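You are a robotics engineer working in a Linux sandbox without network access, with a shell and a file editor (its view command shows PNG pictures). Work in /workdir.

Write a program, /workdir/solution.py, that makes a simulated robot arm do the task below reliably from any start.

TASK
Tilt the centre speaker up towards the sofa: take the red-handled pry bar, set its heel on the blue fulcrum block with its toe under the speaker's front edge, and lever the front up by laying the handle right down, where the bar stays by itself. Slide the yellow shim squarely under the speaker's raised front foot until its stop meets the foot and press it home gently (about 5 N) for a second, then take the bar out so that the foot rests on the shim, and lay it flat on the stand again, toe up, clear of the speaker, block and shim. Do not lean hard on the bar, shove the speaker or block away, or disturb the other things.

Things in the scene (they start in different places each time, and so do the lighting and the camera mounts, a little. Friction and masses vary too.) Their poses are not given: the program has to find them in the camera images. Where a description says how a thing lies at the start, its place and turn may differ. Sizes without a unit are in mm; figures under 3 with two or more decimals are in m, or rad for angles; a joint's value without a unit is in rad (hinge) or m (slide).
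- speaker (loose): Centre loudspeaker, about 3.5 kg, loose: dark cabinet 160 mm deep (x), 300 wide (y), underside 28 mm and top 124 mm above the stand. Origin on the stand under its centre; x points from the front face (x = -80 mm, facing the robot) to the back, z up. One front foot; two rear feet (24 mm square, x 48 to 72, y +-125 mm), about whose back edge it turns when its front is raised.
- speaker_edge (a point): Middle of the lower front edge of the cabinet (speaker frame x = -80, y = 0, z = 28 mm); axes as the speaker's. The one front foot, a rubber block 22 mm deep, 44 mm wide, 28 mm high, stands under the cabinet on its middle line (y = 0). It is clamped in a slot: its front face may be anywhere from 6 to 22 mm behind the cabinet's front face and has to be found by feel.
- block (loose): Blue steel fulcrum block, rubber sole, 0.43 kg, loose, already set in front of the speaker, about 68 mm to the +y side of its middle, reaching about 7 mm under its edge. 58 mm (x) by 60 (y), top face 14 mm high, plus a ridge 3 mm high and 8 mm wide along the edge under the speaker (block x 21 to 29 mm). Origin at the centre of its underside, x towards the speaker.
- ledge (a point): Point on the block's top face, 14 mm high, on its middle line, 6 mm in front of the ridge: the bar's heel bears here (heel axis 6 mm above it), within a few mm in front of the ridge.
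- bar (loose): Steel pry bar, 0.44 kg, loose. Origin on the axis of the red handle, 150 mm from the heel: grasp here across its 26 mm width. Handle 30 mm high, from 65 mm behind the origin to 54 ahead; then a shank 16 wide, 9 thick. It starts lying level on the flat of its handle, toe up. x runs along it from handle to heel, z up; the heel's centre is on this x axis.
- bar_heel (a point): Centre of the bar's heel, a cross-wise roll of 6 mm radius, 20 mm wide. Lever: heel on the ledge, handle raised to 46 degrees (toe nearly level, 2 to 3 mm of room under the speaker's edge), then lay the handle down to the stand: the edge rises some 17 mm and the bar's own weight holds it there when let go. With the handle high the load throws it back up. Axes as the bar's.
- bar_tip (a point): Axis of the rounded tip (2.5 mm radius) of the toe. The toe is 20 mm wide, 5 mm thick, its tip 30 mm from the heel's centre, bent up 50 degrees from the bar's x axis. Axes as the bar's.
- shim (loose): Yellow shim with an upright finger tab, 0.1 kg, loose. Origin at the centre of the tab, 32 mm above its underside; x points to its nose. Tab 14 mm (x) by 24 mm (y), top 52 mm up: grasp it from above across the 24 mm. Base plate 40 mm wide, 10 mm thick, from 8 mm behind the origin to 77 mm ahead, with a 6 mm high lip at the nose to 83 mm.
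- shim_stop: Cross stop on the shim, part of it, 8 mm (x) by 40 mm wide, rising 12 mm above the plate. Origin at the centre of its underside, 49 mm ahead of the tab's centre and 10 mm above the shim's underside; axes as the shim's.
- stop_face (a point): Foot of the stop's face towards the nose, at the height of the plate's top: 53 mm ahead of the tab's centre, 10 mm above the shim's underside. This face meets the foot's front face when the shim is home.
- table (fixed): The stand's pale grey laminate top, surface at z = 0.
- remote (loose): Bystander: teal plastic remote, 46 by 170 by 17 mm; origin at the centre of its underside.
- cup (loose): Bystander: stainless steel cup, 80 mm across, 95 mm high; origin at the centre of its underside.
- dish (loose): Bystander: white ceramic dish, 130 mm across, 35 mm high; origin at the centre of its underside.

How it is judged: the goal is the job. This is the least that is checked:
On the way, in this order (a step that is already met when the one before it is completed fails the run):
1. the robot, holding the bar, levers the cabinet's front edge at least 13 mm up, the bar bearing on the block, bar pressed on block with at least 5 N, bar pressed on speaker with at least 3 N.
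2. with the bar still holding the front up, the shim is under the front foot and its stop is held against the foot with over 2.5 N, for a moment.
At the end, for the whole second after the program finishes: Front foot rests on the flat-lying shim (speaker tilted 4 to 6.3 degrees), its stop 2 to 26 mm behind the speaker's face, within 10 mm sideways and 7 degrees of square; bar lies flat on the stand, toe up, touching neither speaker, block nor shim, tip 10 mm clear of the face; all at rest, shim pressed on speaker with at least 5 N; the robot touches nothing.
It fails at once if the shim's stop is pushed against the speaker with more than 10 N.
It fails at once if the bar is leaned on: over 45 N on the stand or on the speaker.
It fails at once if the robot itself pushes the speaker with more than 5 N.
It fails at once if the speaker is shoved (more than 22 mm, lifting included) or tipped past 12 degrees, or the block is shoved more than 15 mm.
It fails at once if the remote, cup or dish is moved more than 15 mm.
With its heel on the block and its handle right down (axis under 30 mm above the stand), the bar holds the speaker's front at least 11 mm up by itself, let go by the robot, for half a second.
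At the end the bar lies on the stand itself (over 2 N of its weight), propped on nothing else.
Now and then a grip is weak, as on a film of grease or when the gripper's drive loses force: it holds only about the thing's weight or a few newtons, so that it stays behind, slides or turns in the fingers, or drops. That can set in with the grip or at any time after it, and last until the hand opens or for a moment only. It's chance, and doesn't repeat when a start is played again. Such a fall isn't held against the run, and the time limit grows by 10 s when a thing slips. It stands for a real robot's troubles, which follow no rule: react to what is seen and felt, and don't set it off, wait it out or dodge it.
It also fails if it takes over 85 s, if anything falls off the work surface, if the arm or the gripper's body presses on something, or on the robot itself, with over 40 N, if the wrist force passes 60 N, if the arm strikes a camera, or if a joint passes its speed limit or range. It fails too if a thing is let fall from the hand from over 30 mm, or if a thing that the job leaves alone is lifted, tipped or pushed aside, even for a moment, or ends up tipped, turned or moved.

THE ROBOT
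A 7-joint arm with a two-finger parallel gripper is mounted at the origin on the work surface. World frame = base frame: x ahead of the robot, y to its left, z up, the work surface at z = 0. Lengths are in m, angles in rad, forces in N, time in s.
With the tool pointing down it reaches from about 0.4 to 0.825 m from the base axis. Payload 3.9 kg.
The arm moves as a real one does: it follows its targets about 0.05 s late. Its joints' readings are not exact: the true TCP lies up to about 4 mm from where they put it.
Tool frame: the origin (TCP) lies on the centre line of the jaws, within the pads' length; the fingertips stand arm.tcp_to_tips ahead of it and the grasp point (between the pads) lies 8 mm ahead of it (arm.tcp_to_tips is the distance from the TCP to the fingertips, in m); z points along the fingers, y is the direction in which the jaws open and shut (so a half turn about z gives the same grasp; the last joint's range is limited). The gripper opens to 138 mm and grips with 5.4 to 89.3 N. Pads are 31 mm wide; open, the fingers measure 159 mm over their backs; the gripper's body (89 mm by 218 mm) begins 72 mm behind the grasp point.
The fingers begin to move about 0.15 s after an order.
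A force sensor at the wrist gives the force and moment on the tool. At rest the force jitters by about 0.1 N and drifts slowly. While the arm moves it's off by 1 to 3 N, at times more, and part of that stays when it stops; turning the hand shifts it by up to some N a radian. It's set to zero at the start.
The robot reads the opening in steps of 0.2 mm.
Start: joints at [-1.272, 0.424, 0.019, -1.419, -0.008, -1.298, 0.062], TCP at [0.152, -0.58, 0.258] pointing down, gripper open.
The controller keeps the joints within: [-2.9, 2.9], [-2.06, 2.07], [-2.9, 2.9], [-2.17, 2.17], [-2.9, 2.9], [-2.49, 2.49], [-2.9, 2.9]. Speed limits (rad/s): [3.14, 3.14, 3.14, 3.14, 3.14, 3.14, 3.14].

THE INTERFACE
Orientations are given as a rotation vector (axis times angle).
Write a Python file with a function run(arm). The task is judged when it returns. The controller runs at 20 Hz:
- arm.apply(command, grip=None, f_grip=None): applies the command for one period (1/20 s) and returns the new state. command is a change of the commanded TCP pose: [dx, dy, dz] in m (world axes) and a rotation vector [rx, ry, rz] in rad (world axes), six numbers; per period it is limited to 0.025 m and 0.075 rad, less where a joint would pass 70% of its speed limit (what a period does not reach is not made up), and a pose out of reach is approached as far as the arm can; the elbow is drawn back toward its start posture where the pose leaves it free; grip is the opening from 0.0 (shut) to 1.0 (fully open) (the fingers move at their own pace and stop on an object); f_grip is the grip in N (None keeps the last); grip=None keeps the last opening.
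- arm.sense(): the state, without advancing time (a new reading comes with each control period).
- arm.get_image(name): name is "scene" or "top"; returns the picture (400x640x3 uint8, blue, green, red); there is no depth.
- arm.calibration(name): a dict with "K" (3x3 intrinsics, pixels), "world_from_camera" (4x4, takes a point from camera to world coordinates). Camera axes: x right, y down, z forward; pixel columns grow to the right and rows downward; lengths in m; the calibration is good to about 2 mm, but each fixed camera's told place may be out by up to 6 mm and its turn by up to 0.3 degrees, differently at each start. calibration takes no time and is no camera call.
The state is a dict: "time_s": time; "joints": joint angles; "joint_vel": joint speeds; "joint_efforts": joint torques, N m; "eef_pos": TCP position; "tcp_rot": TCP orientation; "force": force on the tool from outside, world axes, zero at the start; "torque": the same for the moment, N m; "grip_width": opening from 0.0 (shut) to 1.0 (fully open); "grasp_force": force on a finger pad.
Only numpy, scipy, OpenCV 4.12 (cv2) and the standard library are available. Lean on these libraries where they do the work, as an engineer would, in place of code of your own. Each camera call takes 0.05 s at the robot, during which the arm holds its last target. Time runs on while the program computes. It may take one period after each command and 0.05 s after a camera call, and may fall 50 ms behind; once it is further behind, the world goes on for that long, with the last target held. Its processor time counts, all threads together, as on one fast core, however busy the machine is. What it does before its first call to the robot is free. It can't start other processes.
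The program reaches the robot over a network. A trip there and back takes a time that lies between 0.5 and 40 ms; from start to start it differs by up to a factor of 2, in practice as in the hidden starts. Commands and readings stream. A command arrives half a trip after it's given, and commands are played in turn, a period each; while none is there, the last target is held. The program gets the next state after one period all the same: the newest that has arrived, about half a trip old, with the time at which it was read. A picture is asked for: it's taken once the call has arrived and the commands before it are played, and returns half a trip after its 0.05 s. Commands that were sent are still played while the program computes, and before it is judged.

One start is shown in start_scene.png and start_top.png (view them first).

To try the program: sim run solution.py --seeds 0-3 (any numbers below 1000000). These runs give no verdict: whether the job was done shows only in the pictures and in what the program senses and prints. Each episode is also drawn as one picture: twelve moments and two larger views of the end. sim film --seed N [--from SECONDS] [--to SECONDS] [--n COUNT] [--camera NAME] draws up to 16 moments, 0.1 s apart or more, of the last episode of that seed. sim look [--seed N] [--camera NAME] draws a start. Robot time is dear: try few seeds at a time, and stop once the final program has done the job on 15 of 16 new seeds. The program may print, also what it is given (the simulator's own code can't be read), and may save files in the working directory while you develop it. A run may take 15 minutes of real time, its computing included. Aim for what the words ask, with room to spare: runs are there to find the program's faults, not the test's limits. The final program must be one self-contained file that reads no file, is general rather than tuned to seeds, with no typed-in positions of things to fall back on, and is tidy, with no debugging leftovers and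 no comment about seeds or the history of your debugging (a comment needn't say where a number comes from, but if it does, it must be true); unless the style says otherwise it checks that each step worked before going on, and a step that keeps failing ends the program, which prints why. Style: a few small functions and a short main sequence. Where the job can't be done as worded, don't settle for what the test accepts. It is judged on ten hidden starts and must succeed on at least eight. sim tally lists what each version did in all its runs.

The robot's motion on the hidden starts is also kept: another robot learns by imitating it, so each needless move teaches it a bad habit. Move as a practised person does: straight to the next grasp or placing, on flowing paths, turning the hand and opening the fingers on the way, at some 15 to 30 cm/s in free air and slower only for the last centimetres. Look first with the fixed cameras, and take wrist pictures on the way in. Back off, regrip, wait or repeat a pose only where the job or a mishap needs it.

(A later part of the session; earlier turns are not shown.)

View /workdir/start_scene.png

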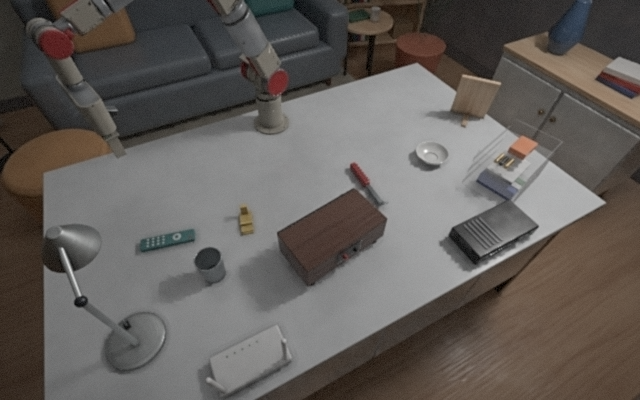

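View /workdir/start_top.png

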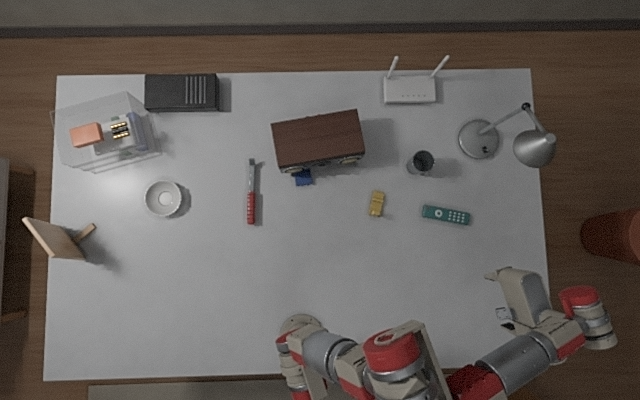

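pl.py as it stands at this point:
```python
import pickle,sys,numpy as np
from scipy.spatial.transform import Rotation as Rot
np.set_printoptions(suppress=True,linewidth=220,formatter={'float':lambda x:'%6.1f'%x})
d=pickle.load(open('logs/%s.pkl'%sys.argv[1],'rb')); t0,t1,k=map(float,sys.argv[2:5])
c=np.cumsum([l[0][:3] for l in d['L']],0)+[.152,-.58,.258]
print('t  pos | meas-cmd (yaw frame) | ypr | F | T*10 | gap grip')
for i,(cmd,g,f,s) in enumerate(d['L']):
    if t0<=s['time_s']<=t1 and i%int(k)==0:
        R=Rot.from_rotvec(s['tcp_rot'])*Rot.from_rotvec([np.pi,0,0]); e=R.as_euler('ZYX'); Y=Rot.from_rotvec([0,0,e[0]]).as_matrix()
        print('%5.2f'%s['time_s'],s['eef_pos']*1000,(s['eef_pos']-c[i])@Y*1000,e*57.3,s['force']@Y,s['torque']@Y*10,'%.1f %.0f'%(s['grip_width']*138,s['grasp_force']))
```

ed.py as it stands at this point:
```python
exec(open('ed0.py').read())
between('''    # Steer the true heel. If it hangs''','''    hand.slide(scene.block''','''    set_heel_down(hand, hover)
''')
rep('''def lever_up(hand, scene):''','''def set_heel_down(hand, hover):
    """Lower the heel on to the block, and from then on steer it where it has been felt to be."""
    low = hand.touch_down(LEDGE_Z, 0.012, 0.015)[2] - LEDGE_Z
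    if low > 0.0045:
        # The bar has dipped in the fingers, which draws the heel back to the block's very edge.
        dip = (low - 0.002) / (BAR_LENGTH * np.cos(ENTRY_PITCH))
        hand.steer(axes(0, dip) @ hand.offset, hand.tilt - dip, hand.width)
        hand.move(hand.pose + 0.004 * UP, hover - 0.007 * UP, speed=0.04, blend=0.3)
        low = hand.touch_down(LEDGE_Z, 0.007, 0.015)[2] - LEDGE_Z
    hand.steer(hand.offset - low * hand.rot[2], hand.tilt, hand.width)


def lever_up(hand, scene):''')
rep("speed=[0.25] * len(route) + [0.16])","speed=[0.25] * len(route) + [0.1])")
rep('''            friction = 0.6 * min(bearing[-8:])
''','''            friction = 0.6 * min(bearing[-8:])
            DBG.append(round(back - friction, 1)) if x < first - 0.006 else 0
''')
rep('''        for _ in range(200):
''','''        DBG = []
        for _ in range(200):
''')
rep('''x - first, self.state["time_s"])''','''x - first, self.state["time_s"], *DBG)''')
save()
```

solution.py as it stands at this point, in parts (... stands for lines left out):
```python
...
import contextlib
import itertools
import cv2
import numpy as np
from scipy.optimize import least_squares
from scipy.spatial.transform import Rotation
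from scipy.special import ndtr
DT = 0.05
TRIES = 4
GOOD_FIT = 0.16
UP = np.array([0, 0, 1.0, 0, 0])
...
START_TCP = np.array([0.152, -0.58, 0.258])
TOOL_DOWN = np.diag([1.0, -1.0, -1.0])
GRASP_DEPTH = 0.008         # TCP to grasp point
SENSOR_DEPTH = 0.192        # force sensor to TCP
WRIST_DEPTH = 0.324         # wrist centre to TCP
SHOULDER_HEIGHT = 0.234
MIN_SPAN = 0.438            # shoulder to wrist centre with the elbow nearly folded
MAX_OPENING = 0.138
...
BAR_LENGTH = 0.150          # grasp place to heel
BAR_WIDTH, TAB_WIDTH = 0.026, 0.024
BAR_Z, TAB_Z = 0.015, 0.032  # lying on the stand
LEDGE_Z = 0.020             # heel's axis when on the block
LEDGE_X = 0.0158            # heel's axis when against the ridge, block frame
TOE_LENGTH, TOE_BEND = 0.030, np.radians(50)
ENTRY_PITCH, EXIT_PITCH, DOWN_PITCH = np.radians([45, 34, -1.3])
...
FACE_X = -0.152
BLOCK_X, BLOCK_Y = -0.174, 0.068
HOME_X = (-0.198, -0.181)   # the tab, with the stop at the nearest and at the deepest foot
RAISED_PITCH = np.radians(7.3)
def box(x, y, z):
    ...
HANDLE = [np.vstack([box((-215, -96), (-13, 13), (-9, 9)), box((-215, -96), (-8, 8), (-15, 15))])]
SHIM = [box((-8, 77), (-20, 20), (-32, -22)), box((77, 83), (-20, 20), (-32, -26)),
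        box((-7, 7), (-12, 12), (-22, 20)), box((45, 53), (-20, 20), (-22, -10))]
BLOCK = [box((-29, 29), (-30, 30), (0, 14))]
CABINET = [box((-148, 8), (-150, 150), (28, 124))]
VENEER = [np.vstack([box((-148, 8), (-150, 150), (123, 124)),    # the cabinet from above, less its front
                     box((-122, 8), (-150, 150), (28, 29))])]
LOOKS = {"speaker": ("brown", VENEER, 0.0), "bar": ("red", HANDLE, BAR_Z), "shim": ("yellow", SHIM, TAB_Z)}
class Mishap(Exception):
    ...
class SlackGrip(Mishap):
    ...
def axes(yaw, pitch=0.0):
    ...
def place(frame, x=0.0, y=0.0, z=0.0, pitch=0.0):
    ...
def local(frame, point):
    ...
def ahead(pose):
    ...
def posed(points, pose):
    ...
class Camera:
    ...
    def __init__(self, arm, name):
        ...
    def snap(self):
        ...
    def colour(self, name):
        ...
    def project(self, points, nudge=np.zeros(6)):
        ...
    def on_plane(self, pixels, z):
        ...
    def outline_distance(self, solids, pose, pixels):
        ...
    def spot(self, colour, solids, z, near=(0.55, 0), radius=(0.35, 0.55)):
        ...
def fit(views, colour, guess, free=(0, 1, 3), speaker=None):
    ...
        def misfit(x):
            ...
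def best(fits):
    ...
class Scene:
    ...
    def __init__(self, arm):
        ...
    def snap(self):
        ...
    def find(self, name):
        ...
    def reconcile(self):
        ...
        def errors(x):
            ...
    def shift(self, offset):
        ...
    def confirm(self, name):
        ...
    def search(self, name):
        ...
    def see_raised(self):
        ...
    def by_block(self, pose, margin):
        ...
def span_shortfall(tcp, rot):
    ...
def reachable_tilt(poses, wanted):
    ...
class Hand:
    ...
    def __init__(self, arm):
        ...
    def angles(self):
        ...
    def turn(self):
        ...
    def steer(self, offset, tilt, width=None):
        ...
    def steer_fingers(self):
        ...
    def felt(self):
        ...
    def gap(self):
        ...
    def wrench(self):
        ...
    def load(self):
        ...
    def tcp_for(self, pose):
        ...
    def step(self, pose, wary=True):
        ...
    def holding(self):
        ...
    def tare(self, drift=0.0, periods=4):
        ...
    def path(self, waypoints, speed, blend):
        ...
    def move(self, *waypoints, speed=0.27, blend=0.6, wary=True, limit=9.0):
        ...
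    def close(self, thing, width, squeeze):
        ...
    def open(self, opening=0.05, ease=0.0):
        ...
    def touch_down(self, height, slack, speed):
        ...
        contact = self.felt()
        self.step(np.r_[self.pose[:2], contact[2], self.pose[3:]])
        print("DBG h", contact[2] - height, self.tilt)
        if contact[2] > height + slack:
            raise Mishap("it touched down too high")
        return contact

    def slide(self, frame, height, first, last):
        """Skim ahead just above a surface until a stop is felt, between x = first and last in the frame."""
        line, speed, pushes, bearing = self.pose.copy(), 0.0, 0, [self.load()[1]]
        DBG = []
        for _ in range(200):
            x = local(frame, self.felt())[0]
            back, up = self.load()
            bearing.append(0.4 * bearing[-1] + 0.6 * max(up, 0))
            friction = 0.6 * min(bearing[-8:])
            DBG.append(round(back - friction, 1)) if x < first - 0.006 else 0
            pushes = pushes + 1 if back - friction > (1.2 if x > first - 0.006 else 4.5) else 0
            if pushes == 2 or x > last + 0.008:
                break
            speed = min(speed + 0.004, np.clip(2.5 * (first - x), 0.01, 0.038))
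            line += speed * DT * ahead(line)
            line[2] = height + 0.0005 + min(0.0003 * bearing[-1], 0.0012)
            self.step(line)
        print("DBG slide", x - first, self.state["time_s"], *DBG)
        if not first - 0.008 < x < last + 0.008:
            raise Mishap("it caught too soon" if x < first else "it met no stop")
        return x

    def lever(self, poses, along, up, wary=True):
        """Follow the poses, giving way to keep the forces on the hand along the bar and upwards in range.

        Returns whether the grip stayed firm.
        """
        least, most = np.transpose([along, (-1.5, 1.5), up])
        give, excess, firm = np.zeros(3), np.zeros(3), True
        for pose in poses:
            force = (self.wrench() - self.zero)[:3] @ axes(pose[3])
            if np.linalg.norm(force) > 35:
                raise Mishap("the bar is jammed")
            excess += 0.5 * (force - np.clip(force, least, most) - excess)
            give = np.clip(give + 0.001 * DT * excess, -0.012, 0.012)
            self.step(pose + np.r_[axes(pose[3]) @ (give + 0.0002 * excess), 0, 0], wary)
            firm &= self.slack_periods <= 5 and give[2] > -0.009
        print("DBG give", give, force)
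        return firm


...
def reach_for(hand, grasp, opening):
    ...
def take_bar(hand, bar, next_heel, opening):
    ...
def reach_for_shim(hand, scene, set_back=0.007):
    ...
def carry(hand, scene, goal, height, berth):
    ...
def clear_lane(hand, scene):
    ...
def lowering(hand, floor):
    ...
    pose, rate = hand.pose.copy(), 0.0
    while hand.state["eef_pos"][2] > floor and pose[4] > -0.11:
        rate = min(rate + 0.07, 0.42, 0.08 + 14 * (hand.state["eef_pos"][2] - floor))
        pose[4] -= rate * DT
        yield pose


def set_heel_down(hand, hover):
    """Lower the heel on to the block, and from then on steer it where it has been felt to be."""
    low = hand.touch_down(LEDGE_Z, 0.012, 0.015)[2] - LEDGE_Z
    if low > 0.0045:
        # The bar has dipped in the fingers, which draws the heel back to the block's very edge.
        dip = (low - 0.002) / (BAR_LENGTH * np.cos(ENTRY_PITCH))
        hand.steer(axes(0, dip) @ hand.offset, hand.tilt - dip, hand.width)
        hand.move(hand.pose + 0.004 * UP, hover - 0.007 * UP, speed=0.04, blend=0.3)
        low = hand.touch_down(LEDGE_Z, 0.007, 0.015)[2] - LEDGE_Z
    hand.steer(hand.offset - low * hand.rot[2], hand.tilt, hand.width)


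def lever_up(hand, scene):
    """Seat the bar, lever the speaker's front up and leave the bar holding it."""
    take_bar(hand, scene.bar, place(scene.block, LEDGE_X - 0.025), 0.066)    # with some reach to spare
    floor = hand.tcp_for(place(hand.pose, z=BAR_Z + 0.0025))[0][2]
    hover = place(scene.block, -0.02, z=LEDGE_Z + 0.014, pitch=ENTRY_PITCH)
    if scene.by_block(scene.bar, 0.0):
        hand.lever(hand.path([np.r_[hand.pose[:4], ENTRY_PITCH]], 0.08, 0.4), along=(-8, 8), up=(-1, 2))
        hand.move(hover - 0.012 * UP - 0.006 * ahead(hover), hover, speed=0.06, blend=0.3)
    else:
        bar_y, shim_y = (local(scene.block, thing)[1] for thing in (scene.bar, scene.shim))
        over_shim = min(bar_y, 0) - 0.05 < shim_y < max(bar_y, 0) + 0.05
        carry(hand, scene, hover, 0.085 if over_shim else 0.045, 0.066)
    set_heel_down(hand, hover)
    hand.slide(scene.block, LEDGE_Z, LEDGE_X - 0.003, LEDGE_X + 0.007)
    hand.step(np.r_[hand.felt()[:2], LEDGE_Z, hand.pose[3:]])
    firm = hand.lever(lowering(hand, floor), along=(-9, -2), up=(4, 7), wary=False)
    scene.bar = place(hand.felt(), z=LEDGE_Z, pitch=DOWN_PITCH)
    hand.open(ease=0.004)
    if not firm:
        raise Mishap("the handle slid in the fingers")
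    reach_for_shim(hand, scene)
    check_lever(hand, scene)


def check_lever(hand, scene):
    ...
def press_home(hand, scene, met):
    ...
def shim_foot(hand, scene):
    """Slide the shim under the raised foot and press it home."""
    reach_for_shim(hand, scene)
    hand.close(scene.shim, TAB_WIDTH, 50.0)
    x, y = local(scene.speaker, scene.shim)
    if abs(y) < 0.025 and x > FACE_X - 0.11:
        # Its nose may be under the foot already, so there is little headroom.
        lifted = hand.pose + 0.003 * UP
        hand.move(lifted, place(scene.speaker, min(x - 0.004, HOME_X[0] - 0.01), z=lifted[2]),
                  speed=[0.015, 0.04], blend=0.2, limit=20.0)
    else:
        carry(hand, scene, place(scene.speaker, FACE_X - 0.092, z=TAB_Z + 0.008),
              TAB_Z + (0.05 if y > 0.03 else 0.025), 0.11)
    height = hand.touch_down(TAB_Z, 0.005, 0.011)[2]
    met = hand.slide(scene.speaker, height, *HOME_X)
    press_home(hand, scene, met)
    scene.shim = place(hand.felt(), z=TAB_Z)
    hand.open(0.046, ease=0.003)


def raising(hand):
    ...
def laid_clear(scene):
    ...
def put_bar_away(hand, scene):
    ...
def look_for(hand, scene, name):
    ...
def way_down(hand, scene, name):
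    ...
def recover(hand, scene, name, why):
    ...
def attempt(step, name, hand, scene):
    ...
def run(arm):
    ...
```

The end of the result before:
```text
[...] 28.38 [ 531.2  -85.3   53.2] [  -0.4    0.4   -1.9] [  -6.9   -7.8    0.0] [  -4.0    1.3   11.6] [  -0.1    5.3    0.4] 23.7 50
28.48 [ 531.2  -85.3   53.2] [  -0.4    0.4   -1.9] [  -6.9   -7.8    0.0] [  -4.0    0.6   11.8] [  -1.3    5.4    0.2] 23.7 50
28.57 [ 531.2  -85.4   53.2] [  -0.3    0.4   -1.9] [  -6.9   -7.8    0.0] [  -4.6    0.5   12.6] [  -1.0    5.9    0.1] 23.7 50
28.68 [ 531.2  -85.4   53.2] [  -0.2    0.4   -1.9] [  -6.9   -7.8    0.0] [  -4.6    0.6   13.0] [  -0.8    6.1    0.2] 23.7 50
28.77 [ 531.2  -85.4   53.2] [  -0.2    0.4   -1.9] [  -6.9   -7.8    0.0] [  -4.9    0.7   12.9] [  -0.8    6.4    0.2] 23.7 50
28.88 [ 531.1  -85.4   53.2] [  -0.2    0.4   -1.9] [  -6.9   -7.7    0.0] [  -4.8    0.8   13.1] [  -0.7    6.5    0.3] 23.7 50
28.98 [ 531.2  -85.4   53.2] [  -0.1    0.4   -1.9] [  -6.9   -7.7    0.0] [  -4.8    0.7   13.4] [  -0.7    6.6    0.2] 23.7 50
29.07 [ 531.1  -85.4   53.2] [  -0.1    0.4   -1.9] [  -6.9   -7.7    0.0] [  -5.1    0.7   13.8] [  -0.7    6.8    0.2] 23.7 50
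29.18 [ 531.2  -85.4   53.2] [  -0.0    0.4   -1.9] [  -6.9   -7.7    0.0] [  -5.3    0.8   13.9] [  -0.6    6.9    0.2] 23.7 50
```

```bash
cd /workdir && python3 pl.py 694654 19.3 24 3 | cut -c1-125; python3 pl.py 743193 17.6 22 3| cut -c1-125; python3 pl.py 444742 17.6 21.6 3| cut -c1-125; python3 pl.py 717999 18.6 25 3| cut -c1-135
```

```text
t  pos | meas-cmd (yaw frame) | ypr | F | T*10 | gap grip
19.33 [ 527.3   38.8   53.4] [   1.7   -0.5    0.8] [   8.3   -8.2   -0.0] [   4.0   -0.1   -1.0] [   0.2    2.6   -0.4] 23.7
19.48 [ 528.0   38.8   53.3] [   2.2   -0.6   -1.8] [   8.3   -8.3   -0.0] [   3.0    0.5    6.2] [  -0.5    1.4   -0.4] 23.7
19.63 [ 527.8   38.7   53.3] [   0.2   -0.7   -1.8] [   8.2   -8.2   -0.0] [   4.2    0.3    5.6] [  -0.5   -1.5   -0.4] 23.7
19.78 [ 526.8   39.0   53.3] [  -4.3   -0.3   -1.7] [   8.2   -7.8    0.1] [   2.6    0.2    3.4] [  -0.7    0.1   -0.5] 23.7
19.93 [ 531.9   40.0   53.4] [  -4.5   -0.1   -1.4] [   8.2   -7.8    0.1] [   3.3    0.9   -0.1] [   0.1    1.7   -0.4] 23.7
20.08 [ 539.3   40.8   53.3] [  -2.7   -0.3   -1.2] [   8.3   -7.9    0.0] [   3.7    1.0    1.2] [  -0.1    1.7   -0.5] 23.7
20.23 [ 545.3   41.8   53.3] [  -2.3   -0.2   -0.9] [   8.3   -8.0    0.0] [   3.5    0.1    0.6] [  -0.1    1.9   -0.5] 23.7
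20.38 [ 551.3   42.6   53.4] [  -2.0   -0.3   -0.8] [   8.3   -8.0    0.0] [   2.9   -0.6    0.1] [   0.2    2.0   -0.4] 23.7
20.53 [ 557.2   43.4   53.4] [  -1.8   -0.4   -0.6] [   8.3   -8.0    0.0] [   2.9    0.3   -1.2] [   0.2    2.0   -0.4] 23.7
20.68 [ 562.5   44.1   53.3] [  -1.0   -0.4   -0.7] [   8.3   -8.0    0.0] [   3.5    1.0   -0.4] [   0.1    1.8   -0.5] 23.7
20.83 [ 565.7   44.6   53.4] [  -0.5   -0.4   -0.5] [   8.3   -8.0    0.0] [   3.9    0.1   -0.4] [   0.2    2.1   -0.5] 23.7
20.98 [ 567.7   44.9   53.4] [  -0.2   -0.4   -0.5] [   8.3   -8.0    0.0] [   3.1   -0.3   -0.5] [   0.2    2.2   -0.4] 23.7
21.13 [ 569.2   45.1   53.4] [  -0.2   -0.4   -0.5] [   8.3   -8.0    0.0] [   3.3    0.1   -0.7] [   0.2    2.2   -0.4] 23.7
21.28 [ 570.7   45.3   53.4] [  -0.2   -0.4   -0.5] [   8.3   -8.0    0.0] [   3.6   -0.3   -0.8] [   0.2    2.2   -0.3] 23.7
21.43 [ 572.2   45.5   53.4] [  -0.2   -0.4   -0.4] [   8.3   -8.0    0.0] [   3.6    0.3   -0.7] [   0.2    2.2   -0.4] 23.7
21.58 [ 573.7   45.8   53.4] [  -0.2   -0.4   -0.5] [   8.3   -8.0    0.0] [   2.9   -0.1   -1.0] [   0.3    2.2   -0.3] 23.7
21.73 [ 575.2   46.0   53.4] [  -0.1   -0.4   -0.5] [   8.3   -8.0    0.0] [   3.1    0.0   -0.9] [   0.2    2.2   -0.4] 23.7
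21.88 [ 576.7   46.2   53.4] [  -0.2   -0.4   -0.5] [   8.3   -8.0    0.0] [   3.0    0.3   -0.3] [   0.2    2.3   -0.4] 23.7
22.03 [ 577.1   46.3   53.3] [  -1.3   -0.3   -0.9] [   8.2   -7.9    0.0] [   1.0    0.4    1.0] [   1.0    6.3   -0.2] 23.7
22.18 [ 577.1   46.7   53.2] [  -0.6    0.0   -1.0] [   7.9   -7.8    0.1] [  -0.2   -0.2    1.5] [  -0.0    7.5   -0.7] 23.7
22.33 [ 577.2   46.5   53.2] [  -0.4   -0.1   -0.9] [   8.1   -7.8    0.1] [  -0.6    0.5    2.4] [   0.7    8.5   -0.6] 23.7
22.48 [ 577.2   46.4   53.2] [  -0.3   -0.3   -1.0] [   8.2   -7.8    0.0] [  -1.0    0.8    3.2] [   0.9    9.4   -0.7] 23.7
22.63 [ 577.2   46.4   53.2] [   0.2   -0.2   -1.0] [   8.2   -7.8    0.0] [  -2.3    1.0    4.9] [   0.9   11.9   -0.8] 23.7
22.78 [ 577.2   46.4   53.2] [   0.3   -0.2   -1.0] [   8.3   -7.8    0.0] [  -3.1    0.7    5.6] [   1.0   12.6   -0.9] 23.7
22.93 [ 577.2   46.4   53.1] [   0.4   -0.3   -1.0] [   8.3   -7.8    0.0] [  -3.4    1.0    6.7] [   1.1   13.3   -0.9] 23.7
23.08 [ 577.2   46.4   53.1] [   0.6   -0.3   -1.0] [   8.3   -7.8    0.0] [  -4.1    0.9    7.7] [   1.1   14.1   -1.0] 23.7
23.23 [ 577.3   46.4   53.2] [   0.8   -0.3   -1.0] [   8.3   -7.8    0.0] [  -4.4    0.8    8.3] [   1.2   14.7   -0.9] 23.7
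23.38 [ 577.3   46.4   53.2] [   1.0   -0.3   -1.0] [   8.3   -7.8    0.0] [  -4.8    1.0    9.0] [   1.3   15.4   -0.8] 23.7
23.53 [ 577.3   46.4   53.1] [   4.0   -0.3   -1.0] [   8.3   -7.8   -0.0] [  -5.6    1.1   11.7] [   1.8   16.6   -0.7] 23.7
23.68 [ 578.6   46.6   53.0] [   5.3   -0.3   -1.2] [   8.4   -8.3   -0.0] [   2.9    0.1    0.8] [  -0.0    2.1   -0.4] 28.2
23.83 [ 577.5   46.7   52.6] [   4.3    0.0   -2.0] [   8.4   -8.3   -0.0] [   3.8   -0.5   -1.2] [   0.3    2.0   -0.4] 45.0
23.98 [ 574.8   46.1   56.3] [   3.0   -0.6   -4.5] [   8.4   -8.1   -0.0] [   3.4   -0.4   -0.6] [   0.1    1.6   -0.4] 49.2
t  pos | meas-cmd (yaw frame) | ypr | F | T*10 | gap grip
17.74 [ 586.8  -28.1   56.1] [   3.8    0.2    1.9] [  -6.0   -8.3    0.1] [   1.1   -1.5   -0.6] [   0.5    1.6    0.5] 23.7
17.89 [ 584.8  -28.1   53.3] [   1.8   -0.1    0.8] [  -6.0   -8.1    0.0] [   0.7   -1.6   -1.5] [   0.4    2.6    0.4] 23.7
18.04 [ 584.9  -28.2   52.7] [   1.7   -0.1   -1.7] [  -6.0   -8.1    0.0] [  -0.3   -1.2    3.2] [   1.2    2.9    0.6] 23.7
18.19 [ 584.4  -28.3   52.7] [  -0.6   -0.3   -1.6] [  -6.0   -8.0   -0.0] [   1.2   -1.5    3.1] [   1.1   -0.7    0.5] 23.7
18.34 [ 583.8  -28.5   52.7] [  -4.7   -0.6   -1.7] [  -6.0   -7.6   -0.0] [  -1.5   -1.1    3.4] [   0.6    3.2    0.5] 23.7
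18.49 [ 589.8  -28.9   52.7] [  -4.0   -0.4   -1.1] [  -6.0   -7.7   -0.0] [  -0.5   -2.0    0.5] [   0.6    2.2    0.5] 23.7
18.64 [ 596.9  -29.7   52.7] [  -2.6   -0.4   -0.8] [  -6.0   -7.8    0.0] [  -0.5   -1.6   -0.7] [   0.5    2.2    0.4] 23.7
18.79 [ 603.1  -30.3   52.7] [  -2.0   -0.4   -0.8] [  -6.0   -7.9    0.0] [  -0.4   -1.1   -0.8] [   0.5    2.3    0.4] 23.7
18.94 [ 609.1  -30.9   52.7] [  -1.7   -0.3   -0.9] [  -6.0   -7.9    0.0] [  -0.1   -1.5    0.2] [   0.6    2.1    0.4] 23.7
19.09 [ 614.8  -31.4   52.6] [  -1.7   -0.3   -0.7] [  -6.0   -7.9    0.0] [   0.1   -0.8   -0.2] [   0.5    2.4    0.5] 23.7
19.24 [ 620.1  -32.0   52.6] [  -0.9   -0.3   -0.6] [  -6.0   -7.9    0.0] [   0.5   -1.3   -0.3] [   0.5    2.1    0.4] 23.7
19.39 [ 623.2  -32.4   52.7] [  -0.5   -0.4   -0.6] [  -6.0   -7.9    0.0] [   0.9   -1.2   -0.8] [   0.4    2.3    0.5] 23.7
19.54 [ 625.3  -32.5   52.7] [  -0.2   -0.3   -0.6] [  -6.0   -7.9    0.0] [   0.2   -1.3   -0.7] [   0.5    2.2    0.5] 23.7
19.69 [ 626.9  -32.7   52.7] [  -0.1   -0.3   -0.5] [  -6.0   -7.9    0.0] [   0.6   -0.9   -0.9] [   0.4    2.3    0.5] 23.7
19.84 [ 628.4  -32.8   52.7] [  -0.1   -0.3   -0.5] [  -6.0   -7.9    0.0] [   0.4   -1.0   -0.5] [   0.4    2.3    0.3] 23.7
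19.99 [ 629.3  -33.0   52.7] [  -0.7   -0.4   -0.6] [  -5.9   -7.8   -0.0] [  -1.5   -1.8   -0.0] [   0.6    5.1    0.6] 23.7
20.14 [ 629.3  -33.1   52.6] [  -0.4   -0.4   -0.8] [  -5.9   -7.7   -0.0] [  -3.3   -1.0    2.0] [   0.5    8.5    0.9] 23.7
20.29 [ 629.4  -33.1   52.6] [  -0.4   -0.4   -0.8] [  -5.9   -7.7   -0.0] [  -3.7   -1.3    2.0] [   0.5    8.9    1.0] 23.7
20.44 [ 629.4  -33.0   52.6] [  -0.2   -0.4   -0.8] [  -6.0   -7.7   -0.0] [  -4.2   -1.3    3.1] [   0.4    9.8    1.0] 23.7
20.59 [ 629.4  -33.0   52.6] [   0.2   -0.4   -0.8] [  -6.0   -7.7   -0.0] [  -5.3   -1.5    4.3] [   0.3   12.2    1.0] 23.7
20.74 [ 629.4  -33.0   52.6] [   0.3   -0.4   -0.8] [  -6.0   -7.7   -0.0] [  -5.7   -1.5    5.1] [   0.3   12.8    1.0] 23.7
20.89 [ 629.4  -33.0   52.5] [   0.4   -0.3   -0.9] [  -5.9   -7.7   -0.0] [  -6.3   -1.6    5.5] [   0.2   13.3    1.0] 23.7
21.04 [ 629.5  -33.0   52.6] [   0.6   -0.3   -0.8] [  -5.9   -7.7   -0.0] [  -6.4   -1.7    5.9] [   0.2   13.9    1.0] 23.7
21.19 [ 629.5  -33.0   52.6] [   0.6   -0.4   -0.8] [  -6.0   -7.7   -0.0] [  -6.9   -1.5    6.5] [   0.2   14.4    1.0] 23.7
21.34 [ 629.5  -33.0   52.6] [   0.7   -0.3   -0.9] [  -5.9   -7.7   -0.0] [  -7.2   -1.5    7.1] [   0.2   14.9    1.0] 23.7
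21.49 [ 629.5  -33.0   52.6] [   3.9   -0.4   -0.9] [  -5.9   -7.7   -0.0] [  -7.9   -1.2   10.0] [   0.7   16.4    1.2] 23.7
21.64 [ 631.3  -32.9   52.3] [   5.6   -0.0   -1.2] [  -6.2   -8.2    0.1] [  -0.9   -0.7    0.1] [   0.7    2.1    0.4] 28.2
21.79 [ 629.9  -32.6   51.4] [   4.2    0.1   -2.5] [  -6.2   -8.2    0.1] [   0.8   -0.9   -2.0] [   0.6    1.5    0.4] 45.0
21.94 [ 627.1  -32.9   55.0] [   2.8   -0.9   -5.0] [  -6.1   -8.0    0.0] [   1.0   -1.6   -1.0] [   0.5    1.7    0.5] 49.2
t  pos | meas-cmd (yaw frame) | ypr | F | T*10 | gap grip
17.72 [ 481.9  -18.4   53.7] [   2.5    0.2    1.0] [  -8.3   -8.1    0.0] [   0.7    0.1   -0.8] [   0.2    2.8   -0.0] 23.4
17.87 [ 481.9  -18.6   52.7] [   2.5   -0.0   -0.0] [  -8.3   -8.2    0.0] [  -0.7    0.5    7.7] [   0.7    1.9    0.2] 23.4
18.02 [ 481.8  -18.6   52.7] [   1.2   -0.0   -1.7] [  -8.3   -8.2    0.0] [   1.4    0.5    5.4] [   0.6   -1.6    0.0] 23.4
18.17 [ 481.8  -18.6   52.7] [  -1.8   -0.0   -1.7] [  -8.3   -8.1    0.0] [   1.0    0.4    4.3] [   0.8   -1.3    0.1] 23.4
18.32 [ 484.0  -18.8   52.8] [  -4.4    0.1   -1.6] [  -8.3   -7.8    0.0] [  -0.9    0.1    4.4] [   0.6    1.9    0.1] 23.4
18.47 [ 490.2  -19.6   52.8] [  -3.9    0.1   -1.6] [  -8.3   -7.8    0.0] [  -0.4    0.4    0.7] [   0.4    1.8    0.0] 23.4
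18.62 [ 497.0  -20.7   52.8] [  -2.6    0.0   -1.4] [  -8.4   -7.9    0.1] [  -0.1    0.7    0.7] [   0.3    1.8    0.1] 23.4
18.77 [ 503.3  -21.8   52.7] [  -2.0   -0.1   -1.0] [  -8.4   -7.9    0.0] [  -0.3    0.5    1.9] [   0.4    1.8    0.0] 23.4
18.92 [ 508.9  -22.7   52.8] [  -1.9   -0.2   -0.9] [  -8.3   -7.9    0.0] [   0.7    0.6    0.1] [   0.2    2.1    0.0] 23.4
19.07 [ 514.8  -23.6   52.8] [  -1.2   -0.3   -0.6] [  -8.3   -7.9    0.0] [   0.8    0.4   -0.5] [   0.2    2.0    0.0] 23.4
19.22 [ 518.7  -24.2   52.8] [  -0.6   -0.3   -0.7] [  -8.3   -7.9    0.0] [   0.7    0.7   -0.6] [   0.2    2.2    0.0] 23.4
19.37 [ 521.0  -24.5   52.8] [  -0.2   -0.3   -0.6] [  -8.3   -7.9    0.0] [   0.5    0.3   -0.7] [   0.2    2.3    0.1] 23.4
19.52 [ 522.6  -24.7   52.8] [  -0.2   -0.3   -0.5] [  -8.3   -7.9    0.0] [   0.3    0.6   -0.3] [   0.1    2.3   -0.0] 23.4
19.67 [ 524.2  -25.0   52.8] [  -0.1   -0.3   -0.5] [  -8.3   -8.0    0.0] [   0.6    0.5   -0.6] [   0.1    2.3    0.1] 23.4
19.82 [ 524.6  -24.9   52.7] [  -1.2   -0.2   -1.1] [  -8.4   -7.8    0.0] [  -1.9    0.2    0.8] [   0.9    6.3    0.0] 23.4
19.97 [ 524.7  -24.7   52.8] [  -0.8    0.1   -1.0] [  -8.5   -7.8    0.0] [  -1.9    0.0    0.1] [   0.1    6.6   -0.5] 23.4
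20.12 [ 524.7  -24.8   52.8] [  -0.8    0.0   -1.0] [  -8.4   -7.8    0.0] [  -1.8    0.1    0.5] [  -0.3    7.2   -0.7] 23.4
20.27 [ 524.7  -24.9   52.7] [  -0.6   -0.1   -1.1] [  -8.4   -7.8   -0.0] [  -2.3    0.4    1.0] [   0.2    7.6   -0.6] 23.4
20.42 [ 524.7  -24.9   52.7] [  -0.5   -0.2   -1.1] [  -8.3   -7.8   -0.0] [  -2.7    0.4    1.1] [   0.4    8.2   -0.5] 23.4
20.57 [ 524.7  -25.0   52.7] [  -0.4   -0.2   -1.1] [  -8.3   -7.8   -0.0] [  -3.6    0.4    2.2] [   0.4    9.7   -0.6] 23.4
20.72 [ 524.7  -24.9   52.7] [  -0.1   -0.1   -1.1] [  -8.3   -7.8   -0.0] [  -4.9    0.2    2.9] [   0.2   11.6   -0.7] 23.4
20.87 [ 524.8  -25.0   52.7] [   0.1   -0.2   -1.1] [  -8.3   -7.8   -0.0] [  -5.0    0.3    3.4] [   0.4   12.0   -0.8] 23.4
21.02 [ 524.8  -24.9   52.7] [   0.2   -0.2   -1.1] [  -8.3   -7.8   -0.0] [  -5.6    0.1    4.1] [   0.4   12.2   -0.9] 23.4
21.17 [ 524.8  -24.9   52.7] [   0.3   -0.2   -1.1] [  -8.3   -7.8   -0.0] [  -5.8    0.2    4.6] [   0.4   12.5   -0.9] 23.4
21.32 [ 524.8  -25.0   52.7] [   0.3   -0.2   -1.1] [  -8.2   -7.8   -0.0] [  -5.9    0.1    5.0] [   0.5   12.8   -1.0] 23.4
21.47 [ 524.8  -25.0   52.7] [   0.3   -0.2   -1.2] [  -8.2   -7.8   -0.0] [  -6.0    0.3    5.4] [   0.4   13.1   -1.0] 23.4
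t  pos | meas-cmd (yaw frame) | ypr | F | T*10 | gap grip
18.62 [ 566.3  -47.0   53.0] [   2.7   -0.7   -0.1] [  13.7   -3.1   -0.0] [   0.3   -1.6    6.4] [   1.2    1.1    0.5] 23.7 50
18.77 [ 566.3  -47.0   53.1] [   1.5   -0.7   -1.8] [  13.7   -3.1   -0.0] [   1.2   -2.2    5.3] [   0.7   -1.0    0.4] 23.7 50
18.92 [ 566.3  -47.0   53.1] [  -1.5   -0.7   -1.8] [  13.7   -3.1   -0.0] [   0.9   -2.2    4.8] [   0.1   -0.6    0.5] 23.7 50
19.07 [ 567.1  -46.9   53.1] [  -5.5   -0.9   -1.7] [  13.6   -2.7    0.1] [  -1.7   -1.5    8.3] [   1.0    3.6    0.8] 23.7 50
19.22 [ 572.5  -46.7   53.1] [  -5.9   -2.0   -1.8] [  13.4   -2.7    0.1] [  -0.4   -2.0    7.0] [   0.7    2.6    0.6] 23.7 50
19.37 [ 577.9  -46.5   53.1] [  -6.3   -3.0   -1.7] [  13.2   -2.7    0.1] [  -0.6   -0.9    6.5] [   0.7    2.5    0.6] 23.7 50
19.52 [ 583.2  -46.4   53.1] [  -6.8   -4.2   -1.8] [  13.1   -2.7    0.1] [  -1.2   -1.7    6.3] [   1.2    2.4    0.6] 23.7 50
19.67 [ 588.7  -45.9   53.1] [  -7.1   -5.1   -1.8] [  13.0   -2.7    0.0] [  -0.5   -1.9    5.7] [   1.2    2.1    0.7] 23.7 50
19.82 [ 594.1  -45.5   53.1] [  -7.4   -6.0   -1.8] [  13.0   -2.7    0.0] [  -0.9   -1.3    6.1] [   1.3    2.3    0.7] 23.7 50
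19.97 [ 599.5  -45.1   53.0] [  -7.2   -6.9   -1.8] [  12.9   -2.7    0.0] [   0.4   -0.9    6.1] [   1.3    2.2    0.7] 23.7 50
20.12 [ 603.5  -44.5   53.0] [  -6.6   -7.2   -1.8] [  12.9   -2.7    0.0] [  -1.3   -1.9    5.6] [   1.0    2.0    0.7] 23.7 50
20.27 [ 606.0  -43.8   53.0] [  -6.2   -7.2   -1.8] [  12.9   -2.7    0.0] [  -1.0   -1.7    5.7] [   0.9    2.0    0.6] 23.7 50
20.42 [ 607.5  -43.5   53.0] [  -6.2   -7.2   -1.8] [  12.9   -2.7    0.0] [  -0.5   -2.4    5.6] [   1.0    2.1    0.5] 23.7 50
20.57 [ 609.0  -43.2   53.0] [  -6.2   -7.3   -1.9] [  12.9   -2.7    0.0] [  -0.3   -1.7    5.2] [   0.9    2.0    0.6] 23.7 50
20.72 [ 609.6  -43.1   53.0] [  -7.1   -7.3   -1.9] [  12.9   -2.5    0.0] [  -2.5   -1.8    7.7] [   1.6    5.5    1.0] 23.7 50
20.87 [ 609.7  -43.1   53.0] [  -8.4   -7.4   -1.8] [  12.9   -2.4    0.0] [  -4.7   -1.0    9.8] [   2.3    9.8    1.4] 23.7 50
21.02 [ 609.4  -43.1   53.0] [   0.2   -7.2   -1.9] [  12.9   -2.8   -0.1] [   1.3   -2.4    4.0] [   0.2   -2.1    0.6] 23.7 50
21.17 [ 608.9  -42.9   53.0] [  -1.4   -6.9   -1.9] [  12.5   -2.8   -0.1] [   0.4   -1.6    9.5] [   1.7   -1.5    0.7] 23.7 50
21.32 [ 609.0  -42.9   53.0] [  -1.3   -6.9   -1.9] [  12.5   -2.8   -0.1] [   0.8   -1.6   10.3] [   1.7   -0.9    0.6] 23.7 50
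21.47 [ 608.9  -42.9   53.0] [  -1.4   -6.9   -1.9] [  12.5   -2.8   -0.1] [   0.6   -1.6   10.0] [   1.6   -1.2    0.6] 23.7 50
21.62 [ 608.9  -42.9   52.9] [  -1.4   -6.9   -1.9] [  12.5   -2.8   -0.1] [   0.6   -1.8   10.1] [   1.6   -1.0    0.7] 23.7 50
21.77 [ 608.9  -43.0   52.9] [  -1.3   -7.0   -1.9] [  12.5   -2.8   -0.1] [   0.7   -1.9   10.3] [   1.5   -1.0    0.7] 23.7 50
21.92 [ 609.0  -42.9   52.9] [  -1.4   -6.9   -1.9] [  12.5   -2.8   -0.1] [   0.6   -1.8   10.2] [   1.7   -1.1    0.6] 23.7 50
22.07 [ 609.0  -42.9   53.0] [  -1.4   -6.9   -1.9] [  12.5   -2.8   -0.1] [   0.5   -1.7   10.3] [   1.6   -1.0    0.6] 23.7 50
22.22 [ 609.0  -42.9   52.9] [  -1.3   -6.9   -1.9] [  12.5   -2.8   -0.1] [   0.7   -1.8   10.2] [   1.6   -1.1    0.6] 23.7 50
22.37 [ 608.9  -42.9   53.0] [  -1.3   -6.9   -1.9] [  12.5   -2.8   -0.1] [   0.6   -1.6   10.2] [   1.6   -1.0    0.6] 23.7 50
22.52 [ 609.0  -42.9   53.0] [  -1.3   -6.9   -1.9] [  12.5   -2.8   -0.1] [   0.8   -1.8   10.5] [   1.6   -1.0    0.6] 23.7 50
22.67 [ 609.0  -42.9   53.0] [  -1.4   -6.9   -1.9] [  12.5   -2.8   -0.1] [   0.6   -1.8   10.3] [   1.6   -1.0    0.7] 23.7 50
22.82 [ 609.0  -42.9   52.9] [  -1.3   -6.9   -1.9] [  12.5   -2.8   -0.1] [   0.8   -1.7   10.4] [   1.6   -1.0    0.7] 23.7 50
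22.97 [ 608.9  -42.9   53.0] [  -1.3   -6.9   -1.9] [  12.5   -2.8   -0.1] [   0.7   -1.9   10.2] [   1.6   -1.0    0.7] 23.7 50
23.12 [ 608.9  -42.9   52.9] [  -1.3   -6.9   -1.9] [  12.5   -2.8   -0.1] [   0.8   -1.6   10.4] [   1.6   -1.1    0.7] 23.7 50
23.27 [ 609.0  -42.9   53.0] [  -1.3   -6.9   -1.9] [  12.5   -2.8   -0.1] [   0.8   -2.0   10.2] [   1.6   -1.0    0.7] 23.7 50
23.42 [ 608.9  -42.9   53.0] [  -1.4   -6.9   -1.9] [  12.5   -2.8   -0.0] [   0.4   -1.8   10.2] [   1.6   -1.0    0.6] 23.7 50
23.57 [ 608.9  -42.9   53.0] [  -1.4   -6.9   -1.9] [  12.5   -2.8   -0.1] [   0.8   -1.6   10.1] [   1.6   -1.0    0.6] 23.7 50
23.72 [ 608.9  -42.9   53.0] [  -1.4   -6.9   -1.9] [  12.5   -2.8   -0.1] [   0.8   -1.8   10.2] [   1.6   -1.0    0.6] 23.7 50
23.87 [ 609.0  -42.9   53.0] [  -1.3   -6.9   -1.8] [  12.5   -2.8   -0.1] [   0.7   -1.8   10.3] [   1.6   -1.0    0.6] 23.7 50
24.02 [ 609.0  -42.9   52.9] [  -1.3   -6.9   -1.9] [  12.5   -2.8   -0.1] [   0.7   -2.0   10.3] [   1.6   -1.0    0.6] 23.7 50
24.17 [ 608.9  -42.9   53.0] [  -1.3   -6.9   -1.9] [  12.5   -2.8   -0.1] [   0.5   -1.7   10.3] [   1.7   -1.0    0.7] 23.7 50
24.32 [ 608.9  -42.9   52.9] [  -1.3   -6.9   -1.9] [  12.5   -2.8   -0.1] [   0.6   -1.9   10.5] [   1.6   -1.0    0.7] 23.7 50
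24.47 [ 609.0  -42.9   53.0] [  -1.3   -6.9   -1.9] [  12.5   -2.8   -0.1] [   0.5   -1.7   10.2] [   1.6   -1.0    0.7] 23.7 50
24.62 [ 608.9  -42.9   52.9] [  -1.4   -6.9   -1.9] [  12.5   -2.8   -0.1] [   0.7   -2.0   10.0] [   1.6   -1.1    0.6] 23.7 50
24.77 [ 609.0  -42.9   53.0] [  -1.4   -6.9   -1.9] [  12.5   -2.8   -0.1] [   0.5   -1.7   10.3] [   1.7   -1.0    0.7] 23.7 50
24.92 [ 609.0  -42.9   52.9] [  -1.4   -6.9   -1.9] [  12.5   -2.8   -0.1] [   0.6   -1.7   10.2] [   1.6   -1.0    0.7] 23.7 50
```

```bash
cd /workdir && cat > ed.py <<'E'
exec(open('ed0.py').read())
between('def set_heel_down','def lever_up','')
rep('''    set_heel_down(hand, hover)
''','''    contact = hand.touch_down(LEDGE_Z, 0.0058, 0.015)    # a bar that has turned in the fingers fails here
    hand.steer(hand.offset + hand.rot[2] * (LEDGE_Z - contact[2]), hand.tilt, hand.width)    # the true heel
''')
between('    def slide(','    def lever(','''    def slide(self, frame, height, first, last):
        """Skim ahead at this height until a stop is felt, between x = first and last in the frame."""
        line, speed, lift, pushes = self.pose.copy(), 0.0, 0.0, 0
        DBG = []
        for _ in range(200):
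            felt, (back, up) = self.felt(), self.load()
            x = local(frame, felt)[0]
            near = x > first - 0.006
            DBG.append("%.1f/%.1f/%.1f" % (back, up, (felt[2] - height) * 1000))
            pushes = pushes + 1 if back > (1.3 if near else 2.0) else 0
            if pushes >= (2 if near or back > 4.5 else 5) or x > last + 0.008:
                break
            speed = min(speed + 0.004, np.clip(2.5 * (first - x), 0.01, 0.038))
            line += speed * DT * ahead(line)
            # The joints' friction can keep the thing pressed down, so lift until it is felt to be off.
            lift = np.clip(lift + 0.25 * (height - felt[2]) + 0.0001 * max(0, up - 2), 0, 0.006)
            line[2] = height + lift
            self.step(line)
        print("DBG slide", x - first, self.state["time_s"], *DBG[:24], "...", *DBG[-4:])
        if not first - 0.008 < x < last + 0.008:
            raise Mishap("it caught too soon" if x < first else "it met no stop")
        return x

''')
rep("hand.slide(scene.block, LEDGE_Z, LEDGE_X","hand.slide(scene.block, LEDGE_Z + 0.0003, LEDGE_X")
rep("hand.slide(scene.speaker, height, *HOME_X)","hand.slide(scene.speaker, height + 0.001, *HOME_X)")
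save()
E
python3 ed.py
cat > exp3.py <<'E'

def press2(hand, kp, ki, zp, zi, n=40):
    line=hand.pose.copy(); I=np.zeros(2); out=[]
    for i in range(n):
        F=hand.load(); raw=-(hand.wrench()-hand.zero)[:3]@ahead(line)[:3]
        out.append((F[0],raw,F[1],(hand.felt()[2]-H[0])*1000))
        e=np.array([5-F[0],F[1]])
        I+=e*[ki,zi]*DT*.001
        lead=(hand.felt()-line)@ahead(line)+.001*kp*e[0]+I[0]
        hand.step(line+lead*ahead(line)+(I[1]+.001*zp*e[1])*UP)
    o=np.array(out)[::2].T
    with np.printoptions(precision=1,linewidth=220): print('GAINS',kp,ki,zp,zi); print(o)
H=[0]
def shim_foot(hand, scene):
    reach_for_shim(hand, scene)
    hand.close(scene.shim, TAB_WIDTH, 50.0)
    carry(hand, scene, place(scene.speaker, FACE_X - 0.092, z=TAB_Z + 0.008), TAB_Z + 0.05, 0.11)
    for g in [(.3,0,0,0),(.3,.8,0,0),(.3,.8,.15,.5),(.6,.6,0,0),(.6,.6,.2,.5),(.9,.5,.2,.5)]:
        H[0]=height = hand.touch_down(TAB_Z, 0.005, 0.011)[2]
        met = hand.slide(scene.speaker, height+.001, *HOME_X)
        press2(hand,*g)
        hand.move(place(scene.speaker,FACE_X-.075,z=height+.002),place(scene.speaker,FACE_X-.092,z=TAB_Z+.008),speed=.08,limit=30,wary=False)
    raise SystemError
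E
cat solution.py exp3.py wrap.py > dev.py; sim run dev.py --seeds 12 | sed -E 's/([0-9]\.[0-9]{4})[0-9]+/\1/g'
```

```text
seed 12: stopped at 62.12 s: the program stopped with an error, or used up its computing time (62.12 s, 0.23 s of it while the program computed)
  peaks (forces smoothed over 0.04 s; joint_speed as a share of its limit): {'wrist_N': 10.75, 'joint_speed': 0.44}
  printed:
    Traceback (most recent call last):
      File "/workdir/dev.py", line 816, in run
        try: _run(a); print('T',arm.sense()['time_s']); _audit()
             ~~~~^^^
      File "/workdir/dev.py", line 761, in run
        attempt(shim_foot, "shim", hand, scene)
        ~~~~~~~^^^^^^^^^^^^^^^^^^^^^^^^^^^^^^^^
      File "/workdir/dev.py", line 804, in attempt
        _G.update(hand=hand,scene=scene); return _att(step,name,hand,scene)
                                                 ~~~~^^^^^^^^^^^^^^^^^^^^^^
      File "/workdir/dev.py", line 748, in attempt
        return step(hand, scene)
      File "/workdir/dev.py", line 788, in shim_foot
        raise SystemError
    SystemError
    DBG h -0.0019 -0.0018
    DBG slide -0.0028 9.7667 0.8/4.5/-0.6 0.6/4.0/-0.5 0.9/4.5/-0.5 1.7/5.0/-0.5 0.8/4.6/-0.4 1.3/4.1/-0.4 2.4/3.8/-0.1 2.6/3.7/0.4 1.8/2.0/0.4 1.1/1.7/0.5 0.8/1.0/0.5 0.7/1.4/0.5 0.5/1.3/0.5 0.5/0.5/0.5 0.5/0.3/0.5 0.4/0.5/0.6 0.4/0.4/0.5 0.4/0.8/0.5 0.7/-0.1/0.5 0.6/0.9/0.5 0.7/1.2/0.5 0.8/1.1/0.4 0.9/1.2/0.4 1.0/1.7/0.4 ... 1.0/1.7/0.4 1.3/1.8/0.4 1.4/2.0/0.4 1.7/2.1/0.3
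    DBG give [ 0.0001 -0.0015  0.0051] [-7.1655 -3.4555  8.651 ]
    DBG confirm bar 0.0035 -0.0036 0.1081
    DBG spk [-0.0018  0.0005] 1.0264 9.4222 0.2314
    DBG across 0.0028 0.0670 0.0035
    DBG h -0.0003 -0.1379
    DBG slide 0.0119 21.8167 1.0/5.8/-1.0 1.4/6.3/-1.1 0.4/5.9/-1.0 -0.7/5.3/-1.0 -0.5/6.2/-1.0 -0.7/5.9/-1.1 -0.8/2.8/-1.0 -1.2/1.0/-0.9 1.1/0.5/-0.1 -0.1/-1.1/1.1 0.2/1.1/3.2 -0.3/-0.0/4.3 -0.0/0.8/3.9 -0.0/-0.9/2.8 0.1/0.0/1.5 -0.0/-0.4/0.7 -0.0/-0.4/0.2 -0.0/-0.4/-0.1 -0.1/-0.5/-0.2 -0.0/-0.0/-0.2 -0.1/-0.3/-0.2 0.1/0.1/-0.2 0.1/-0.1/-0.1 -0.1/-0.7/-0.2 ... 0.0/0.2/0.0 0.8/0.4/-0.1 1.3/0.2/-0.2 2.1/1.0/-0.3
    GAINS 0.3 0 0 0
    [[2.1 2.6 2.5 2.8 3.1 3.3 4.1 4.9 5.4 5.6 5.6 5.7 5.8 5.9 6.  6.1 6.1 6.3 6.3 6.4]
     [1.8 1.7 2.1 2.4 2.5 3.2 3.8 4.4 5.  5.1 5.1 5.3 5.2 5.7 6.  5.8 6.  6.1 6.  6.5]
     [1.  0.6 0.5 0.9 1.2 1.2 1.2 1.7 2.  2.1 1.8 2.1 2.4 2.2 2.4 2.4 2.6 2.7 2.7 2.8]
     [0.7 0.6 0.6 0.6 0.5 0.5 0.4 0.4 0.3 0.3 0.3 0.3 0.2 0.3 0.2 0.2 0.2 0.2 0.1 0.2]]
    DBG h -0.0003 -0.1379
    DBG slide 0.0118 29.2167 1.5/7.7/-1.0 1.1/7.3/-1.0 -0.4/5.8/-1.0 -0.3/5.9/-1.0 -0.1/6.4/-1.0 -0.5/4.0/-1.0 -1.1/1.4/-0.8 0.9/0.3/-0.2 -0.1/-1.6/1.0 0.2/1.0/2.9 -0.2/0.8/4.0 -0.0/0.6/3.7 0.1/1.1/2.6 0.1/0.6/1.5 0.2/1.3/0.6 0.0/0.2/0.1 -0.0/0.3/-0.2 -0.0/0.4/-0.3 0.1/1.0/-0.2 0.0/0.4/-0.2 0.1/0.5/-0.3 0.1/0.5/-0.2 0.0/0.3/-0.1 0.1/0.8/-0.1 ... 0.2/0.4/-0.0 1.0/0.9/-0.1 1.6/1.0/-0.3 2.2/1.3/-0.4
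    GAINS 0.3 0.8 0 0
    [[2.2 2.8 2.9 3.2 3.3 4.6 4.6 4.7 5.5 5.7 5.7 5.8 5.9 5.8 5.8 5.9 6.  6.2 6.2 6.4]
     [2.4 2.2 3.  3.3 3.2 4.8 4.5 4.7 5.3 5.5 5.7 5.8 5.8 5.9 6.  5.7 5.9 6.1 6.1 6.3]
     [1.3 1.3 1.3 1.4 1.7 1.7 1.6 1.5 1.8 2.  2.1 1.8 2.2 2.  1.8 2.  2.  2.2 2.2 2.3]
     [0.6 0.6 0.6 0.6 0.5 0.7 0.6 0.7 0.6 0.6 0.6 0.6 0.6 0.6 0.6 0.6 0.6 0.6 0.6 0.6]]
    DBG h -0.0003 -0.1379
    DBG slide 0.0118 36.6167 1.5/7.7/-1.0 1.1/6.8/-1.0 -0.4/5.6/-1.0 -0.7/5.1/-1.0 -0.3/5.3/-1.0 -0.5/3.7/-1.0 -1.3/0.6/-0.9 1.0/0.8/-0.2 -0.0/-0.4/1.0 0.3/1.2/2.9 -0.3/1.0/3.7 -0.2/0.0/3.4 -0.1/-0.1/2.4 -0.2/-0.7/1.3 -0.1/-0.2/0.6 -0.2/-0.1/0.1 -0.1/0.4/-0.2 0.1/1.0/-0.2 -0.1/0.6/-0.2 -0.1/0.5/-0.1 -0.1/-0.0/-0.2 -0.0/0.5/-0.2 0.0/0.4/-0.2 -0.0/0.1/-0.1 ... 0.3/0.6/-0.0 1.0/0.7/-0.1 1.5/0.5/-0.3 2.2/0.8/-0.4
    GAINS 0.3 0.8 0.15 0.5
    [[2.2 2.7 2.5 2.9 4.4 4.4 4.6 4.7 4.9 5.  5.1 5.2 5.2 5.2 5.3 5.2 5.2 5.4 5.4 5.4]
     [2.2 2.7 2.5 2.7 4.4 4.3 4.3 4.4 4.8 4.6 4.8 4.8 5.  5.  5.1 5.1 4.8 5.1 5.2 5. ]
     [0.8 1.1 0.7 1.1 1.2 1.2 1.3 1.4 1.7 1.6 1.5 1.7 1.7 1.6 1.8 1.7 1.5 1.6 1.8 1.8]
     [0.6 0.6 0.6 0.6 0.7 0.7 0.6 0.6 0.7 0.7 0.7 0.7 0.7 0.7 0.7 0.7 0.6 0.7 0.7 0.7]]
    DBG h -0.0003 -0.1379
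    DBG slide 0.0118 44.0167 1.5/7.3/-1.0 1.3/6.7/-1.0 -0.2/5.8/-1.0 -0.7/5.1/-1.0 -0.7/5.2/-1.0 -0.8/3.2/-1.0 -1.1/1.0/-0.9 1.1/1.2/-0.2 -0.0/-1.0/1.0 0.3/1.0/2.9 -0.1/1.8/3.7 -0.0/0.2/3.3 0.0/0.5/2.2 0.0/0.2/1.2 -0.0/0.2/0.5 -0.1/-0.4/0.0 0.0/0.6/-0.2 0.0/0.3/-0.2 0.2/1.1/-0.2 0.1/0.8/-0.2 -0.1/-0.2/-0.2 -0.0/0.1/-0.1 0.1/-0.0/-0.1 -0.1/-0.4/-0.1 ... 0.3/0.5/0.0 0.9/0.2/-0.1 1.6/0.7/-0.3 2.2/1.0/-0.4
    GAINS 0.6 0.6 0 0
    [[2.2 4.  3.7 3.8 3.9 4.3 5.3 5.8 6.1 6.2 6.3 6.4 6.5 6.7 6.7 6.8 7.  7.1 7.2 7.3]
     [2.3 3.9 3.5 3.8 4.  4.  5.1 5.9 5.8 6.  6.  6.3 6.4 6.6 6.7 6.7 7.  7.2 7.  7.5]
     [1.  1.8 1.2 1.1 1.3 1.6 2.4 2.1 2.7 2.2 2.3 2.6 2.6 2.6 2.6 2.6 2.7 3.  2.8 2.8]
     [0.6 0.4 0.4 0.4 0.5 0.4 0.4 0.4 0.4 0.4 0.4 0.4 0.4 0.4 0.4 0.4 0.4 0.4 0.4 0.4]]
    DBG h -0.0003 -0.1379
    DBG slide 0.0118 51.4167 1.7/7.7/-1.0 1.5/7.7/-1.0 -0.2/5.9/-1.0 -0.5/5.4/-1.0 -0.2/6.0/-1.0 -0.6/3.2/-1.0 -1.1/1.2/-0.8 0.9/1.0/-0.2 -0.1/-1.0/1.0 0.1/0.5/2.9 -0.1/1.3/3.8 0.0/0.6/3.6 0.0/0.6/2.6 -0.0/-0.1/1.5 -0.1/-0.4/0.6 -0.1/-0.2/0.1 -0.1/-0.4/-0.1 -0.1/-0.6/-0.2 0.0/0.1/-0.2 -0.1/-0.5/-0.2 -0.1/-0.6/-0.2 -0.0/0.2/-0.2 0.1/0.4/-0.2 -0.1/-0.1/-0.1 ... 0.3/-0.1/0.0 0.9/0.4/-0.1 1.5/0.7/-0.3 2.2/0.9/-0.4
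    GAINS 0.6 0.6 0.2 0.5
    [[2.2 3.5 3.2 3.4 3.8 3.9 4.  5.1 5.2 5.2 5.2 5.3 5.3 5.3 5.3 5.3 5.3 5.3 5.3 5.3]
     [2.5 3.7 3.5 3.3 3.8 4.  4.  4.9 5.4 5.2 5.2 5.5 5.3 5.4 5.6 5.7 5.2 5.2 5.5 5.6]
     [0.9 1.  0.9 0.9 1.2 1.4 1.2 1.5 1.4 1.3 1.3 1.5 1.5 1.5 1.4 1.4 1.2 1.6 1.3 1.4]
     [0.6 0.6 0.6 0.6 0.6 0.5 0.6 0.6 0.7 0.7 0.6 0.6 0.6 0.6 0.7 0.7 0.7 0.7 0.7 0.7]]
    DBG h -0.0003 -0.1379
    DBG slide 0.0119 58.8167 1.7/8.0/-1.0 1.5/7.7/-1.1 -0.1/6.3/-1.0 -0.6/5.8/-1.0 -0.1/6.1/-1.0 -0.6/2.6/-1.0 -1.3/0.2/-0.8 1.0/1.2/-0.2 0.0/-0.3/1.0 0.4/2.0/3.0 -0.3/0.3/4.0 -0.1/0.6/3.7 0.2/1.0/2.7 -0.0/-0.1/1.5 -0.1/-0.6/0.7 -0.1/-0.5/0.1 -0.1/-0.4/-0.2 -0.0/0.2/-0.3 0.1/0.7/-0.3 0.0/0.5/-0.3 0.1/1.2/-0.3 -0.1/0.1/-0.2 0.2/0.9/-0.2 0.1/1.0/-0.1 ... 0.4/0.3/-0.0 1.0/0.2/-0.1 1.5/0.6/-0.3 2.2/0.7/-0.4
    GAINS 0.9 0.5 0.2 0.5
    [[2.2 4.9 4.4 4.3 4.8 5.5 5.7 5.7 5.7 5.7 5.7 5.7 5.8 5.7 5.8 5.7 5.9 5.9 5.9 5.9]
     [2.2 4.8 4.7 4.5 4.8 5.3 5.7 5.6 5.6 5.7 5.4 5.6 5.8 5.7 5.6 5.8 5.9 5.9 6.  6.1]
     [0.7 2.7 1.7 1.7 2.1 2.3 2.4 2.4 2.3 2.2 2.2 2.3 2.5 2.2 2.3 2.  2.1 2.3 2.3 2.3]
     [0.6 0.4 0.5 0.5 0.5 0.5 0.4 0.4 0.5 0.4 0.4 0.4 0.4 0.4 0.5 0.4 0.4 0.5 0.4 0.5]]
    logs/571005.pkl
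seed 12 drawn, picture: /workdir/pics/film_71_12.png
1 run
```

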